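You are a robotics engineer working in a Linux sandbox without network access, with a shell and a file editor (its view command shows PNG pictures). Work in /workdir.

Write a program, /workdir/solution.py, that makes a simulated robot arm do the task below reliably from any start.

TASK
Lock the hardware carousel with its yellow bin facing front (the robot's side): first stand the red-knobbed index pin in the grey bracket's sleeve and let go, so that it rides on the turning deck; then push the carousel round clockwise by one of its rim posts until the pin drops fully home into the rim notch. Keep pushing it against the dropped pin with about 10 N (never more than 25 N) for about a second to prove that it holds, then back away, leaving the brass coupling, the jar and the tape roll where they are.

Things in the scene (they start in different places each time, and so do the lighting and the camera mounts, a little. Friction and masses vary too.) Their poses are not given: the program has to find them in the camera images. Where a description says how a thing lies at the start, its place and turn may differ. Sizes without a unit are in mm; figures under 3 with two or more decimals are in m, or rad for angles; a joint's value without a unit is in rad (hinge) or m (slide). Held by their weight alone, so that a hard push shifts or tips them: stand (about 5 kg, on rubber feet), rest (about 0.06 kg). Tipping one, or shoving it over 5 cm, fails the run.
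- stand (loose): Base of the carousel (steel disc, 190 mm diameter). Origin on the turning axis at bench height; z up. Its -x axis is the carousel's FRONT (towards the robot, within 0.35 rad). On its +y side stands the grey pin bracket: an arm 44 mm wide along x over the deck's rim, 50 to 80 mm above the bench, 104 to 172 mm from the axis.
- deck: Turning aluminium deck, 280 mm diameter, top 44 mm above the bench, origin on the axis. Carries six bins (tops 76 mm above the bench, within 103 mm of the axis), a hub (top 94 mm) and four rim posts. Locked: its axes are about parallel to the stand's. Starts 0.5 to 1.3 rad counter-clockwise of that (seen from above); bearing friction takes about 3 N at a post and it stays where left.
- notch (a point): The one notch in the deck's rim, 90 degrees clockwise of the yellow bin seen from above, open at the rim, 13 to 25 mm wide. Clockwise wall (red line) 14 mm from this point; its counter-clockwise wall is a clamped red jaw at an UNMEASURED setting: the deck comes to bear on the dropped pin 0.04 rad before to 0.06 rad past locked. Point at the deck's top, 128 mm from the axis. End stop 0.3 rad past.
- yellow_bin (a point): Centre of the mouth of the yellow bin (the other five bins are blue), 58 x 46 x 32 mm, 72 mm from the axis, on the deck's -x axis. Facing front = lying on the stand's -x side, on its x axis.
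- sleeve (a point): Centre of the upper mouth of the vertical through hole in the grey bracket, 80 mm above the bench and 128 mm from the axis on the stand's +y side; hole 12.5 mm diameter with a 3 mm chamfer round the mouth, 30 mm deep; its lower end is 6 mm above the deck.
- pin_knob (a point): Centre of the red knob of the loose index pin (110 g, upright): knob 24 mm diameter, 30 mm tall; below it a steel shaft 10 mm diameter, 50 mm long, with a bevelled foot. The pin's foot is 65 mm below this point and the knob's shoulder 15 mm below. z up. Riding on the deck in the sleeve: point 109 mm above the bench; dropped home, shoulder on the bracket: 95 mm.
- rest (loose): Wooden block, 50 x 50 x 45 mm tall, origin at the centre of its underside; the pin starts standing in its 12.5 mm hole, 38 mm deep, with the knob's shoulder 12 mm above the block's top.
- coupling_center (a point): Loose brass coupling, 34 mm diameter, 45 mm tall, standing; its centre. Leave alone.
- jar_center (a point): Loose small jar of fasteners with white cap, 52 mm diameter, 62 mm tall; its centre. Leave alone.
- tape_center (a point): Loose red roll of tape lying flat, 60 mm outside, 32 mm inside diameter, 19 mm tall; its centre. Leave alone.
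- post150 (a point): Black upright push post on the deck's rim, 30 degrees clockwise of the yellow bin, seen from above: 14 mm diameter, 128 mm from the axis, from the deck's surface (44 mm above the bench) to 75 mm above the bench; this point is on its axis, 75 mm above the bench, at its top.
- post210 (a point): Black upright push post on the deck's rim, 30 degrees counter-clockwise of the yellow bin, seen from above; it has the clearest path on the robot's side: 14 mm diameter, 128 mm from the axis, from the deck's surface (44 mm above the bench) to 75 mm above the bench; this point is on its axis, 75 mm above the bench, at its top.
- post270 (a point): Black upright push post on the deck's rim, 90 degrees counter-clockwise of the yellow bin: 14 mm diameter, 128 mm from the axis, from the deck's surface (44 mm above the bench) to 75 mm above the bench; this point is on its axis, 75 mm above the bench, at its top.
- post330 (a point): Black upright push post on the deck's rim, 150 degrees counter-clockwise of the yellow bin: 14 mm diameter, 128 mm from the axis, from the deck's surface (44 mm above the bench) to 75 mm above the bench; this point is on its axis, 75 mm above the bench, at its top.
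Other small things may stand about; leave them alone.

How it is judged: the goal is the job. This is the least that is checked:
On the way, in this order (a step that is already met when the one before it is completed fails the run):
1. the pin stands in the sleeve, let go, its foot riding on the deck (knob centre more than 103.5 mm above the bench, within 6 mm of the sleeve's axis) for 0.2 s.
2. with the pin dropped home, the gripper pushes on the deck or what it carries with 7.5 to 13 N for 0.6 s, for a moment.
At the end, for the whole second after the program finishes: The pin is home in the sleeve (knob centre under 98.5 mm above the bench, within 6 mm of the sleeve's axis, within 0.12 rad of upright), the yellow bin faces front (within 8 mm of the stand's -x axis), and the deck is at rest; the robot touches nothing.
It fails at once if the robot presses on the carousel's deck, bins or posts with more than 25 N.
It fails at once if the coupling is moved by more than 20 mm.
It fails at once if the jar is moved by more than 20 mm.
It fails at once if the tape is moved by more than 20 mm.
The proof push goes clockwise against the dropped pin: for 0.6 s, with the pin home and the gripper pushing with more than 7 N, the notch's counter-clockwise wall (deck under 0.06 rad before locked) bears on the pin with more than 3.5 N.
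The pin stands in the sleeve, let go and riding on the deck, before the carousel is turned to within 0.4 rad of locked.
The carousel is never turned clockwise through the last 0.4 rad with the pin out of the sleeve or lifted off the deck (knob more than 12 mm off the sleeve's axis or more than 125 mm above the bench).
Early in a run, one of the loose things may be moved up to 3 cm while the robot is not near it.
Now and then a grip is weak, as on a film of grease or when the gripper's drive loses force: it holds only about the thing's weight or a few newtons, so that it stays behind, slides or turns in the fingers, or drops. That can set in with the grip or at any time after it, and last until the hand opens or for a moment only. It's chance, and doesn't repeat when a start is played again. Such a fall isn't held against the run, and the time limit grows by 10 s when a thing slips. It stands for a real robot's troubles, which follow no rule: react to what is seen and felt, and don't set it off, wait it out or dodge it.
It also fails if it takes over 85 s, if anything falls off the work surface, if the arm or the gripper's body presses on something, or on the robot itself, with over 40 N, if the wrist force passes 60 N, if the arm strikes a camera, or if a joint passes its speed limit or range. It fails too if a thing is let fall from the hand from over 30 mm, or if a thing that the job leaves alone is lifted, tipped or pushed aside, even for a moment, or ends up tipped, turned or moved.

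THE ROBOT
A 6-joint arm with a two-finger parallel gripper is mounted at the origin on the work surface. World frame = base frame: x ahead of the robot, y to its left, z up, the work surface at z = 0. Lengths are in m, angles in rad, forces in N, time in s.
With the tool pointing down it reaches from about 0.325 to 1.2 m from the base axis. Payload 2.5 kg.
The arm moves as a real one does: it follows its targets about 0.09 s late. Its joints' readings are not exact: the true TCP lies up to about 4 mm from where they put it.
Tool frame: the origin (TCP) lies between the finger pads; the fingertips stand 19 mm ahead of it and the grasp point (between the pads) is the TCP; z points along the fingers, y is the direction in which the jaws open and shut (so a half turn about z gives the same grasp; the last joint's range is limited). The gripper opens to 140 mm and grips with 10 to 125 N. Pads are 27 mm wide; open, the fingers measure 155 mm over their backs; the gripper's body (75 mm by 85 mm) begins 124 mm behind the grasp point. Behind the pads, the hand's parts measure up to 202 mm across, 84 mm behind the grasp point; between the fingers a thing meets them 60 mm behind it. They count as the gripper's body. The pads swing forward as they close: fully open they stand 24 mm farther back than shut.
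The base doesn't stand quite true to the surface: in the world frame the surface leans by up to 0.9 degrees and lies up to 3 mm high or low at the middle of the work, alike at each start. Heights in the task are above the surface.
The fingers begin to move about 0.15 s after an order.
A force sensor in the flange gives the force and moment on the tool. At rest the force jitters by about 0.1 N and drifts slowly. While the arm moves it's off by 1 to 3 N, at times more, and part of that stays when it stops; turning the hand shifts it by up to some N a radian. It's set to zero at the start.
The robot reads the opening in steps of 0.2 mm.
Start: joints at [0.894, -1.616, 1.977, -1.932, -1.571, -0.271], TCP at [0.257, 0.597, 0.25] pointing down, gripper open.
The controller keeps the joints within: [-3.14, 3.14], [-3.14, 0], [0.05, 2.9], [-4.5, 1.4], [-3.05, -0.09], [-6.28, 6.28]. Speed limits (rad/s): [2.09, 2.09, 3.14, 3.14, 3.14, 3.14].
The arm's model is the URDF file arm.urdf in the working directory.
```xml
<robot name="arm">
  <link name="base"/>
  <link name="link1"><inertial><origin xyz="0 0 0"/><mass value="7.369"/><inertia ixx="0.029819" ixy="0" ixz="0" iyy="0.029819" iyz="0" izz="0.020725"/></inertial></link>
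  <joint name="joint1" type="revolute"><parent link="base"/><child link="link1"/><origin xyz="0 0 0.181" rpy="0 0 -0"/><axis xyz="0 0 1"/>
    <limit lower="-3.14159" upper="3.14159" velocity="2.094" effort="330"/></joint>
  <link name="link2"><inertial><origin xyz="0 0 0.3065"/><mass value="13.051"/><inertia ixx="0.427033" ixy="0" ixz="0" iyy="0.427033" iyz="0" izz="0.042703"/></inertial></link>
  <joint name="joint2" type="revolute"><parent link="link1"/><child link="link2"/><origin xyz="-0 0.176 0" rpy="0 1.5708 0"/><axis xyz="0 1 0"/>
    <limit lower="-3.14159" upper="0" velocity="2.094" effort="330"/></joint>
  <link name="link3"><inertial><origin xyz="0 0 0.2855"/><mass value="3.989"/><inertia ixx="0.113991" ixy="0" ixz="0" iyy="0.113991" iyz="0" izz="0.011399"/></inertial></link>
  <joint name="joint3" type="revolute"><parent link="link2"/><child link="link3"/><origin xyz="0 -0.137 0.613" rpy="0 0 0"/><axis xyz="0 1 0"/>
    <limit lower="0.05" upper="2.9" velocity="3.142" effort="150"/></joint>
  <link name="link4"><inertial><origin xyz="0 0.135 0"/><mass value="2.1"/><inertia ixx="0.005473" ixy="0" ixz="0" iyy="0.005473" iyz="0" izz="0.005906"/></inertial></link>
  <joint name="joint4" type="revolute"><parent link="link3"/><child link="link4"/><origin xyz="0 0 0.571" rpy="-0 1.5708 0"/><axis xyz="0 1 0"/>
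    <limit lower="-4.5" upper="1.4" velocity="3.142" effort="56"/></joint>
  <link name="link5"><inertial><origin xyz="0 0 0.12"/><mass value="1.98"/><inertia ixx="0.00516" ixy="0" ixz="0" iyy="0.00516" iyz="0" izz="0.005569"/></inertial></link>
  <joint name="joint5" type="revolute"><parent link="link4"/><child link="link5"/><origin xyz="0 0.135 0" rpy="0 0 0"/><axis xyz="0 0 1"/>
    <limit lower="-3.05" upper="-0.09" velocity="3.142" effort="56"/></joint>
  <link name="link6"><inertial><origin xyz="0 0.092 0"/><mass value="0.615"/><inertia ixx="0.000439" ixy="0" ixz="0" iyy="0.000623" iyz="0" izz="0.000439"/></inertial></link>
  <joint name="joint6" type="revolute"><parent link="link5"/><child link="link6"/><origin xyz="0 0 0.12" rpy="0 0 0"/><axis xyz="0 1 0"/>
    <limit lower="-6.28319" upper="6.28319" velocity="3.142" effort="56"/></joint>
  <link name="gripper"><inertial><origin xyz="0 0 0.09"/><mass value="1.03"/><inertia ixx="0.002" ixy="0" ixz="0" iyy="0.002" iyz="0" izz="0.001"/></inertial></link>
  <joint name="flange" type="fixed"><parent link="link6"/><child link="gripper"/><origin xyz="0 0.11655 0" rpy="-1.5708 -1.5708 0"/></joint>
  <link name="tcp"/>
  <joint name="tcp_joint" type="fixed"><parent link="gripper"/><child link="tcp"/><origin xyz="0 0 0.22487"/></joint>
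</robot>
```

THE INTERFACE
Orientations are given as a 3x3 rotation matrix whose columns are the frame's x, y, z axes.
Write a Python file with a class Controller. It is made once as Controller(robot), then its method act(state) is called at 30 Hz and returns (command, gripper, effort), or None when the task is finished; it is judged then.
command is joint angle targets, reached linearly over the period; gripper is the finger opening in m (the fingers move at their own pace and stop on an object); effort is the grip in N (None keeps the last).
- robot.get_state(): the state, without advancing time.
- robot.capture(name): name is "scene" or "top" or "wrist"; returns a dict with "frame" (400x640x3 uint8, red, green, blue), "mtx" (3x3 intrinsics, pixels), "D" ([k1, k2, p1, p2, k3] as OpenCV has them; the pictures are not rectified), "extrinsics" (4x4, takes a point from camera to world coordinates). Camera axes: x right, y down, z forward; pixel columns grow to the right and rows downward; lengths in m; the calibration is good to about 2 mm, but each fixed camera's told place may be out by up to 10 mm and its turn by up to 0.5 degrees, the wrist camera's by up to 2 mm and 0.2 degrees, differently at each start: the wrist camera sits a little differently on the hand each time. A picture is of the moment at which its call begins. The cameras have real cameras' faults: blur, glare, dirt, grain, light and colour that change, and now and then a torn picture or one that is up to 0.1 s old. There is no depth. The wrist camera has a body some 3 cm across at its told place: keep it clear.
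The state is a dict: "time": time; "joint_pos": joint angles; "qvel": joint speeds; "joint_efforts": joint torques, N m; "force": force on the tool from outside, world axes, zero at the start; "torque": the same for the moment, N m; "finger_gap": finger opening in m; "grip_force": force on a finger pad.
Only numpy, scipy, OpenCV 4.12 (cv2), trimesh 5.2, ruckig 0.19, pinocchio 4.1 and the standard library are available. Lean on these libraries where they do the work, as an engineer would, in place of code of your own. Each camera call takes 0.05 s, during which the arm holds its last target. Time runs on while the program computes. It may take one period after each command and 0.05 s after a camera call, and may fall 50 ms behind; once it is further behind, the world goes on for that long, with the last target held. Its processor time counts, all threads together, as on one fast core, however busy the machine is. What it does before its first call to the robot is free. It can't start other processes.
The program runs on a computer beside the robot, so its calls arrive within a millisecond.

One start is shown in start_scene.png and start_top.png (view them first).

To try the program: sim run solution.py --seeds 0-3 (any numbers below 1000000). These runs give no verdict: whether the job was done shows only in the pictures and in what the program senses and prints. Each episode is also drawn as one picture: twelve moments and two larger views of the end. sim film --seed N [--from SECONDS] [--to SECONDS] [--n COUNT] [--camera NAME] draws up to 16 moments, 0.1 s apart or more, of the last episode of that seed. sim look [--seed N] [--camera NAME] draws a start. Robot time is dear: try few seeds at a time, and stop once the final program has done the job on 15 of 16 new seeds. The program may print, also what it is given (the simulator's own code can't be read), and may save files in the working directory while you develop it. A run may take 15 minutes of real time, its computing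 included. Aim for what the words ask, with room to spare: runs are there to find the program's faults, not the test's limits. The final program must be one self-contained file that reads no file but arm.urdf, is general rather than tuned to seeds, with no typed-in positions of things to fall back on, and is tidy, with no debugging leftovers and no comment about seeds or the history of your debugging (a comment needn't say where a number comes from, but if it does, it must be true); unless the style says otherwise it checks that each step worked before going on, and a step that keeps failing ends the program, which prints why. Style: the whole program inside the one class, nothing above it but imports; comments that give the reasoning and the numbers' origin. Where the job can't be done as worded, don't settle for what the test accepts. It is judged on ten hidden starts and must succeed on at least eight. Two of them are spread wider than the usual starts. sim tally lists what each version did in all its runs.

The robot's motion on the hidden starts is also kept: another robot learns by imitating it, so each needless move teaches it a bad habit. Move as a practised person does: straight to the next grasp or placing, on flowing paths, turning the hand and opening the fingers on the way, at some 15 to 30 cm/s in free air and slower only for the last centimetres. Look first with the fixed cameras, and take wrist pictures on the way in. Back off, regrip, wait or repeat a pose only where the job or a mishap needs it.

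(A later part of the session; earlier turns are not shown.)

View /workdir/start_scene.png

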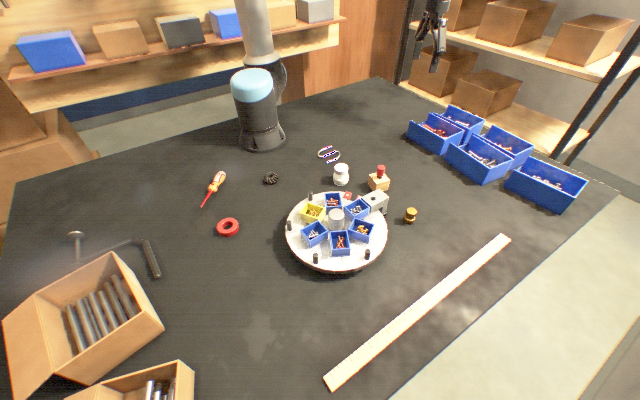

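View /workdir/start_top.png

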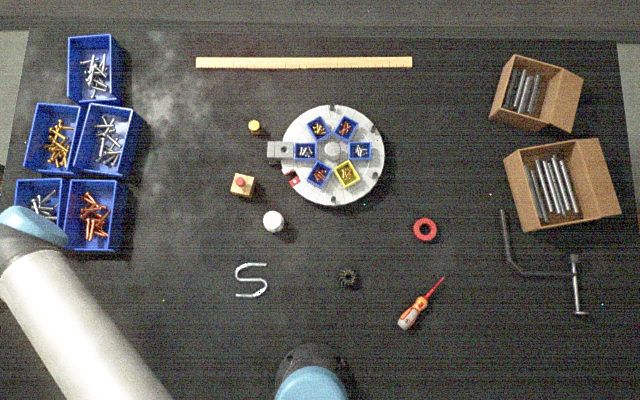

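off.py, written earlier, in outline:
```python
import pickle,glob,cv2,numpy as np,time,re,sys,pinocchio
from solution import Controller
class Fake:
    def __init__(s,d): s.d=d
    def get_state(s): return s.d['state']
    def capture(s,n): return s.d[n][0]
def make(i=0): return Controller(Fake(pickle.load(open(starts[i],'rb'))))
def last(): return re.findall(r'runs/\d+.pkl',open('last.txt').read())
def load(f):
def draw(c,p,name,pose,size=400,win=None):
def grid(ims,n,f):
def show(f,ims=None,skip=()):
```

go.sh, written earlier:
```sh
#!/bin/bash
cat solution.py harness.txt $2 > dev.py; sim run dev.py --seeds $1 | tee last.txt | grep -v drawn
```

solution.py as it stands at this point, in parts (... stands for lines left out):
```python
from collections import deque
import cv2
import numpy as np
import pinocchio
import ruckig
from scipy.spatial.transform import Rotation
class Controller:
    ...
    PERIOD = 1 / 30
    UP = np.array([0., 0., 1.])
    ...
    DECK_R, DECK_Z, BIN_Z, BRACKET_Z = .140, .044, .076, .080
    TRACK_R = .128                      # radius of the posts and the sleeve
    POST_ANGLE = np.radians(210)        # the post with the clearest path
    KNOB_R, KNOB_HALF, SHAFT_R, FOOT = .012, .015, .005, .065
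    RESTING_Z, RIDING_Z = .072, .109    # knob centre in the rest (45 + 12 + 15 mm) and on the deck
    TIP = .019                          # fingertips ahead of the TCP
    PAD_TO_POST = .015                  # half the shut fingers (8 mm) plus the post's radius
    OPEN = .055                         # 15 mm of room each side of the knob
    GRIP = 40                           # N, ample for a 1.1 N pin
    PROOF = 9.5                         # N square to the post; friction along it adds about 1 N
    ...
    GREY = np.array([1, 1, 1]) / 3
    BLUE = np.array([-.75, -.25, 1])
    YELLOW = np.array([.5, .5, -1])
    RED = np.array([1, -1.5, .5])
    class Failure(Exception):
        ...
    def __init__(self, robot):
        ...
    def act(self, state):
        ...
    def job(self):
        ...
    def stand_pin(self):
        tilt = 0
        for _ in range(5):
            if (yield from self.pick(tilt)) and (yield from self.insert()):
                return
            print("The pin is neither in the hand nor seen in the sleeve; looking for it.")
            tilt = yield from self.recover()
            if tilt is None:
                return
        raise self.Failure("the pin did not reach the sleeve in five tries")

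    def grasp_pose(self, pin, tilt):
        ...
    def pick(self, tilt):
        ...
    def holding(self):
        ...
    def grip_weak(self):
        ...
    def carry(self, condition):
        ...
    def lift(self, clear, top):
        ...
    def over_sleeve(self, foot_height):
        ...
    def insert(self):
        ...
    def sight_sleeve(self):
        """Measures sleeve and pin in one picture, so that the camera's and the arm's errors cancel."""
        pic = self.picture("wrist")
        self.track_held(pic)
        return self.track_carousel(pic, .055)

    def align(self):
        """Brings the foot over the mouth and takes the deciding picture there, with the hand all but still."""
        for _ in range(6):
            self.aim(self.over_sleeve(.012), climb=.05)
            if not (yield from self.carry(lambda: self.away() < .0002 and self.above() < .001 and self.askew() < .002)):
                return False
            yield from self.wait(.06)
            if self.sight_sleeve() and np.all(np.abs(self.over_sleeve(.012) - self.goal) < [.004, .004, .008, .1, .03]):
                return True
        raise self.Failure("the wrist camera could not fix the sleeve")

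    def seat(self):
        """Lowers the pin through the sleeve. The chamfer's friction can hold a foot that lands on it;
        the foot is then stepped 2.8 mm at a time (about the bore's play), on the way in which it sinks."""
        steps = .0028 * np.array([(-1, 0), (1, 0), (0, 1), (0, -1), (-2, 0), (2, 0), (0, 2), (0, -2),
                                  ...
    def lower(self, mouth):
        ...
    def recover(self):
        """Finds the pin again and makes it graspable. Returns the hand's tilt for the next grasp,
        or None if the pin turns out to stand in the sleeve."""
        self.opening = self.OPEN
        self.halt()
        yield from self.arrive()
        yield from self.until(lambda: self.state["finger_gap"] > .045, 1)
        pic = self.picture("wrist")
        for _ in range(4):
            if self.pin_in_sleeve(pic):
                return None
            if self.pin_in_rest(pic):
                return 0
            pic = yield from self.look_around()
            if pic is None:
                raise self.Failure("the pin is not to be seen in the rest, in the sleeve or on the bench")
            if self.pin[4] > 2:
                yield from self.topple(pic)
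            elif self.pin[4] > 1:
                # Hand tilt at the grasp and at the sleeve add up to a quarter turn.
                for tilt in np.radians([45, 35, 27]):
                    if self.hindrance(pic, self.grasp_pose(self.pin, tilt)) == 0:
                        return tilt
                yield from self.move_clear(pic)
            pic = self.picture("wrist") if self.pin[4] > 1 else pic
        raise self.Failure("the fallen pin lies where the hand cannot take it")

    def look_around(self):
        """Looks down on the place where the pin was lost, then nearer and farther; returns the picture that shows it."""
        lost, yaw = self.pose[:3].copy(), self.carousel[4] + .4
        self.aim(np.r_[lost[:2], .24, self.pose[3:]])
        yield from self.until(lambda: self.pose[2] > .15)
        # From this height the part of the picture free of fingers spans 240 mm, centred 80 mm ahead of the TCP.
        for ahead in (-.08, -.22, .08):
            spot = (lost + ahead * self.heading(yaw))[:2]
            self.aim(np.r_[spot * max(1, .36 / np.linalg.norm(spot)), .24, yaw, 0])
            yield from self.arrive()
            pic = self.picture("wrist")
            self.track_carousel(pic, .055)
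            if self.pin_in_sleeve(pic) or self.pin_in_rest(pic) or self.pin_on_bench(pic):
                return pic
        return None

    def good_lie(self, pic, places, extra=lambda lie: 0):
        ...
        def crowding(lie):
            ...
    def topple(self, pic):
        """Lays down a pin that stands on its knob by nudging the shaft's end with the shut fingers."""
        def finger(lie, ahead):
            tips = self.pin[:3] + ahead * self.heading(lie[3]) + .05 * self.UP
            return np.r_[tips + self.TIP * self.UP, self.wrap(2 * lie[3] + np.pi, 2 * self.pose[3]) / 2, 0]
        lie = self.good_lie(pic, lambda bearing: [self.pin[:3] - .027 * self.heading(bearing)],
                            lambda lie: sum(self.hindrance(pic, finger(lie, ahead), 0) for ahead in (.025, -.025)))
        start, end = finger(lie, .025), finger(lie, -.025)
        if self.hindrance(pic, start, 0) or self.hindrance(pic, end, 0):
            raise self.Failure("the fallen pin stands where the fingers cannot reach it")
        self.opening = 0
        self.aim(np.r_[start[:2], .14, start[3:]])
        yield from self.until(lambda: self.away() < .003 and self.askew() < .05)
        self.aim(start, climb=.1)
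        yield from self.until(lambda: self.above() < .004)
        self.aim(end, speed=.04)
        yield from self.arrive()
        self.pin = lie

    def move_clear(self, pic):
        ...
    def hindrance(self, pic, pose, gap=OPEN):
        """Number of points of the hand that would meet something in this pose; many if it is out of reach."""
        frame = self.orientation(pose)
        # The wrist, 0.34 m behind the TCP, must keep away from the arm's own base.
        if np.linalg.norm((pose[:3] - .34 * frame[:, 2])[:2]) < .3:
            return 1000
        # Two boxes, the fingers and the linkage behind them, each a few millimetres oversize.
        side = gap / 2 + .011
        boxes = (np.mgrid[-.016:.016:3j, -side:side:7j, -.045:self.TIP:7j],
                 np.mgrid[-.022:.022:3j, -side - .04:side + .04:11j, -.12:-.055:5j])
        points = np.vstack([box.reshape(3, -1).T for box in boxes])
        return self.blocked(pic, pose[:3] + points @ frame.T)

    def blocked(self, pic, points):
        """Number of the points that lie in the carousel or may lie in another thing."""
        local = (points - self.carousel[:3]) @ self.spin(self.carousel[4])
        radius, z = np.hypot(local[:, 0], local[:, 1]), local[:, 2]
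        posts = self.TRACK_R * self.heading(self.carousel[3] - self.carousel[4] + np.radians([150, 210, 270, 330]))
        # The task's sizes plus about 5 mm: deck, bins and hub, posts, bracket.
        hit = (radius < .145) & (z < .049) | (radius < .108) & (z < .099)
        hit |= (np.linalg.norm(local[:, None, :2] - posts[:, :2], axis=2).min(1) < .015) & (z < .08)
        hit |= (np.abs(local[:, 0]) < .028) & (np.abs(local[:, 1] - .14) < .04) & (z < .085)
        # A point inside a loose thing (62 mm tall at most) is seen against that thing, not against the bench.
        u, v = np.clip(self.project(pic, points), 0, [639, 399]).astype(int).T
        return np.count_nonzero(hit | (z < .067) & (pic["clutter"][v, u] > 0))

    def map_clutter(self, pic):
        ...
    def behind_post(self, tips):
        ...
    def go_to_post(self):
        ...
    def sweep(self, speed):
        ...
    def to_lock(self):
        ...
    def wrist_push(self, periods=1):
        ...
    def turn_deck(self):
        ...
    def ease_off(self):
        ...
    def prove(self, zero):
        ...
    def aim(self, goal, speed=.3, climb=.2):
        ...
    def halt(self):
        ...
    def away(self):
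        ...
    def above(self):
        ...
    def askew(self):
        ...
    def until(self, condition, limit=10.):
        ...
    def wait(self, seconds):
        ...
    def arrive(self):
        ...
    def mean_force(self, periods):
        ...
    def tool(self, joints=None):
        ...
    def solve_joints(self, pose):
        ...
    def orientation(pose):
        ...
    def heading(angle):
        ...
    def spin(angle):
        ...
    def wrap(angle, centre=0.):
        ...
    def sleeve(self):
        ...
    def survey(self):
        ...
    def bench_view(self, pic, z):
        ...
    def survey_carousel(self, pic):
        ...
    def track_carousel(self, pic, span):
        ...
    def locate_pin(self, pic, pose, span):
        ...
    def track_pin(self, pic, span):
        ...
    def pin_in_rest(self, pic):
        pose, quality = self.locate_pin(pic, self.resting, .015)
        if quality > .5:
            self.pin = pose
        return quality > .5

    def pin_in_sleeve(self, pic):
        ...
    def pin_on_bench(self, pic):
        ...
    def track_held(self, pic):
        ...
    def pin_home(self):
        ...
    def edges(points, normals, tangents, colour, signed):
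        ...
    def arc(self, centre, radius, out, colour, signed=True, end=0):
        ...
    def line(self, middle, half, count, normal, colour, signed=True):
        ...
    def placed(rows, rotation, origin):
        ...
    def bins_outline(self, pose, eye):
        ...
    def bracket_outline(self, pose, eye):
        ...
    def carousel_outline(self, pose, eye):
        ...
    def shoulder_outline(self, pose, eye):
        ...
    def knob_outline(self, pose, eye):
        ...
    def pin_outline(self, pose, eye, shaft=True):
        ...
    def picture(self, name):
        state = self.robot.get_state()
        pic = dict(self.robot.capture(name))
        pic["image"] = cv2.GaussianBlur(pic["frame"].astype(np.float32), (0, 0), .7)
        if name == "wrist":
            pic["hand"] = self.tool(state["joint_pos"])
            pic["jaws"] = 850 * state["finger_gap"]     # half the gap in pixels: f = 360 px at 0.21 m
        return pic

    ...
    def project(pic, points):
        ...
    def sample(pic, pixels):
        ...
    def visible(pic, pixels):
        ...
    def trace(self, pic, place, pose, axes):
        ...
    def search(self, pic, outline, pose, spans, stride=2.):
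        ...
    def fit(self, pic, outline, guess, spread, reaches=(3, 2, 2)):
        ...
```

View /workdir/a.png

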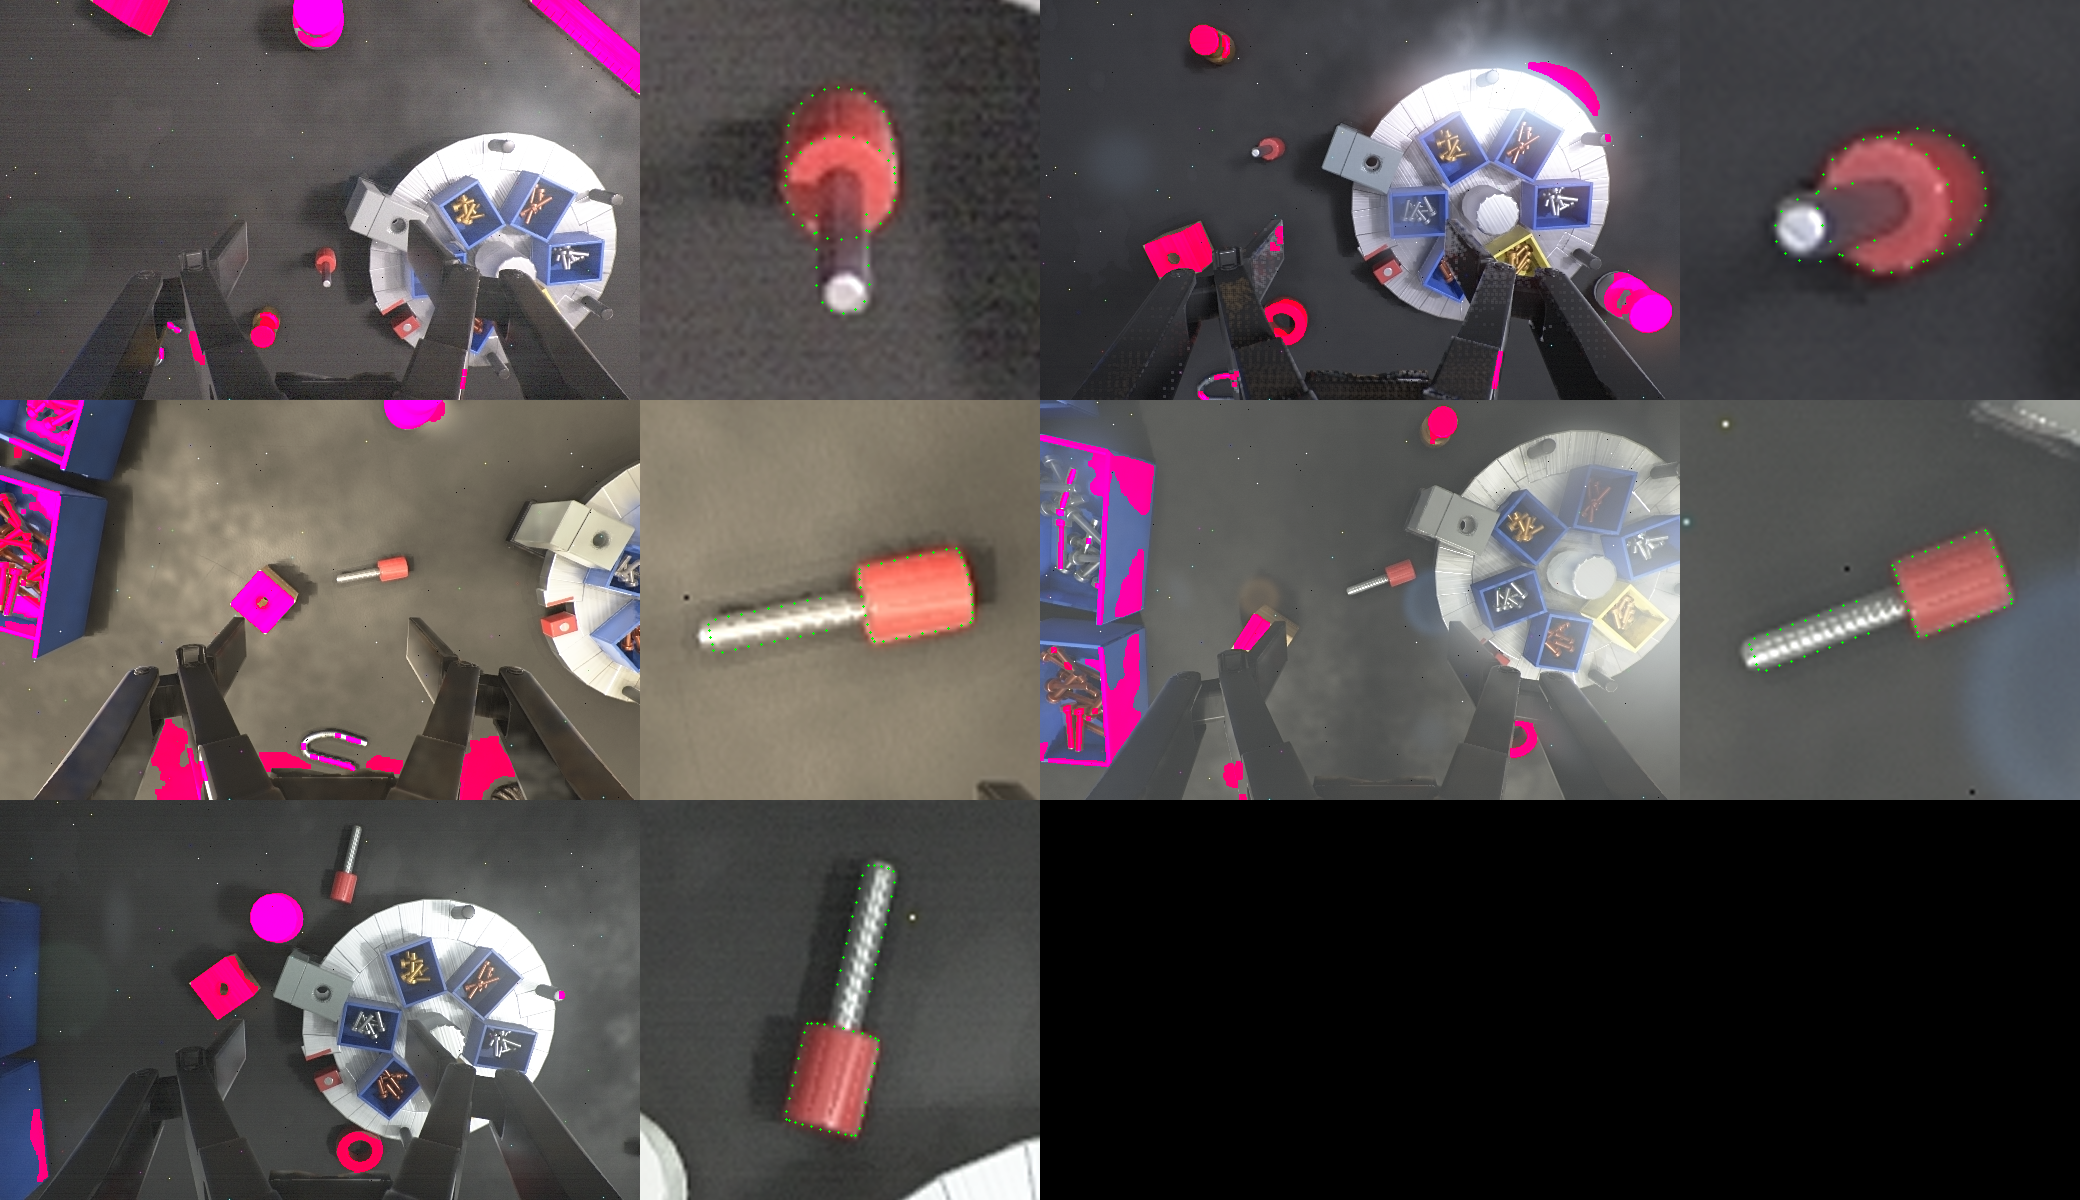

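```bash
cd /workdir; python - <<'E'
s=open('solution.py').read()
a=s.index('        pic = self.picture("wrist")\n        for _ in range(4):'); b=s.index('    def look_around')
s=s[:a]+'''        pic = self.picture("wrist")
        found = self.pin_in_sleeve(pic) or self.pin_in_rest(pic)
        for _ in range(4):
            if not found:
                pic = yield from self.look_around()
            found = False
            if self.pin[4] == 0:
                return 0 if self.pin is self.resting else None
            if self.pin[4] == np.pi:
                yield from self.topple(pic)
                continue
            # The hand's tilts at the grasp and at the sleeve add up to a quarter turn.
            for tilt in np.radians([45, 35, 27]):
                if self.hindrance(pic, self.grasp_pose(self.pin, tilt)) == 0:
                    return tilt
            yield from self.move_clear(pic)
        raise self.Failure("the fallen pin could not be brought to lie where the hand can take it")

'''+s[b:]
s=s.replace('''                return pic
        return None
''','''                return pic
        raise self.Failure("the pin is not to be seen in the rest, in the sleeve or on the bench")
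''')
s=s.replace('''        if quality > .5:
            self.pin = pose
        return quality > .5
''','''        if quality > .5:
            self.pin = self.resting = pose
        return quality > .5
''')
s=s.replace('''            print("The pin is neither''','''            if self.held is None:
                self.survey()       # the wrist camera never saw the pin where the fixed cameras put it
                continue
            print("The pin is neither''')
a=s.index('        # Two boxes'); b=s.index('        points = np.vstack([box')
s=s[:a]+'''        # Pads, knuckles and linkage as boxes, a few millimetres larger than the task and the pictures show them.
        pads, knuckles, links = gap / 2 + np.array([.011, .02, .034])
        boxes = (np.mgrid[-.016:.016:3j, -pads:pads:7j, -.02:self.TIP:5j],
                 np.mgrid[-.018:.018:3j, -knuckles:knuckles:9j, -.06:-.03:3j],
                 np.mgrid[-.022:.022:3j, -links:links:11j, -.13:-.07:5j])
'''+s[b:]
s=s.replace("deck, bins and hub, posts, bracket.","deck, bins, hub, posts, bracket.").replace("(radius < .108) & (z < .099)","(radius < .108) & (z < .081) | (radius < .035) & (z < .099)")
s=s.replace("        self.aim(end, speed=.04)\n        yield from self.arrive()\n        self.pin = lie\n","        self.aim(end, speed=.04)\n        yield from self.arrive()\n")
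open('solution.py','w').write(s)
E
cat > sab_drop.txt <<'E'
def SABOTAGE(s,st,r,n):
    if not hasattr(s,'_t0'):
        if n in('lift','carry'): s._t0=st['time']+0.6+(s.pin[0]*1e4%1)*0.8; print('drop at',s._t0)
    elif s._t0<st['time']<s._t0+.3: return r[0],.04,r[2]
    return r
E
cat > phases.py <<'E'
from off import *
for f in last():
    L=load(f)[0];o=[]
    for i,l in enumerate(L):
        if l[3] not in('carry','arrive','lift') and(not o or o[-1][0]!=l[3]): o.append((l[3],l[0]['time']))
    print(f,' '.join(f'{n}@{t:.1f}' for n,t in o))
E
./go.sh 17-20 sab_drop.txt; python phases.py
```

```text
seed 17: ran (25.11 s, 0.14 s of it while the program computed)
  peaks (forces smoothed over 0.04 s; joint_speed as a share of its limit): {'wrist_N': 11.87, 'joint_speed': 0.66}
  printed:
    drop at 3.560539813600917
    The pin is neither in the hand nor seen in the sleeve; looking for it.
    Done: the pin is home and held the proof push.
    runs/218993863.pkl
seed 18: ran (7.18 s, 0.13 s of it while the program computed)
  peaks (forces smoothed over 0.04 s; joint_speed as a share of its limit): {'wrist_N': 3.42, 'joint_speed': 0.24}
  printed:
    drop at 3.9393008539430046
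    The pin is neither in the hand nor seen in the sleeve; looking for it.
    Stopped: the fallen pin lies where the hand cannot take it.
    runs/218956881.pkl
seed 19: ran (10.25 s, 0.2 s of it while the program computed)
  peaks (forces smoothed over 0.04 s; joint_speed as a share of its limit): {'wrist_N': 2.4, 'joint_speed': 0.3}
  printed:
    drop at 4.3013121541990955
    The pin is neither in the hand nor seen in the sleeve; looking for it.
    Stopped: the pin is not to be seen in the rest, in the sleeve or on the bench.
    runs/218959263.pkl
seed 20: ran (16.31 s, 0.12 s of it while the program computed)
  peaks (forces smoothed over 0.04 s; joint_speed as a share of its limit): {'wrist_N': 4.71, 'joint_speed': 0.46}
  printed:
    drop at 4.178566004236328
    The pin is neither in the hand nor seen in the sleeve; looking for it.
    Stopped: the fallen pin lies where the hand cannot take it.
    runs/218978512.pkl
4 run
runs/218993863.pkl pick@0.0 align@12.4 lower@12.5 seat@13.1 lower@13.5 seat@13.8 lower@14.2 insert@16.1 go_to_post@16.4 turn_deck@18.7 prove@21.4 ease_off@22.7 @23.8
runs/218956881.pkl pick@0.0 @5.8
runs/218959263.pkl pick@0.0 @8.9
runs/218978512.pkl pick@0.0 move_clear@12.1 look_around@12.4 @15.0
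```

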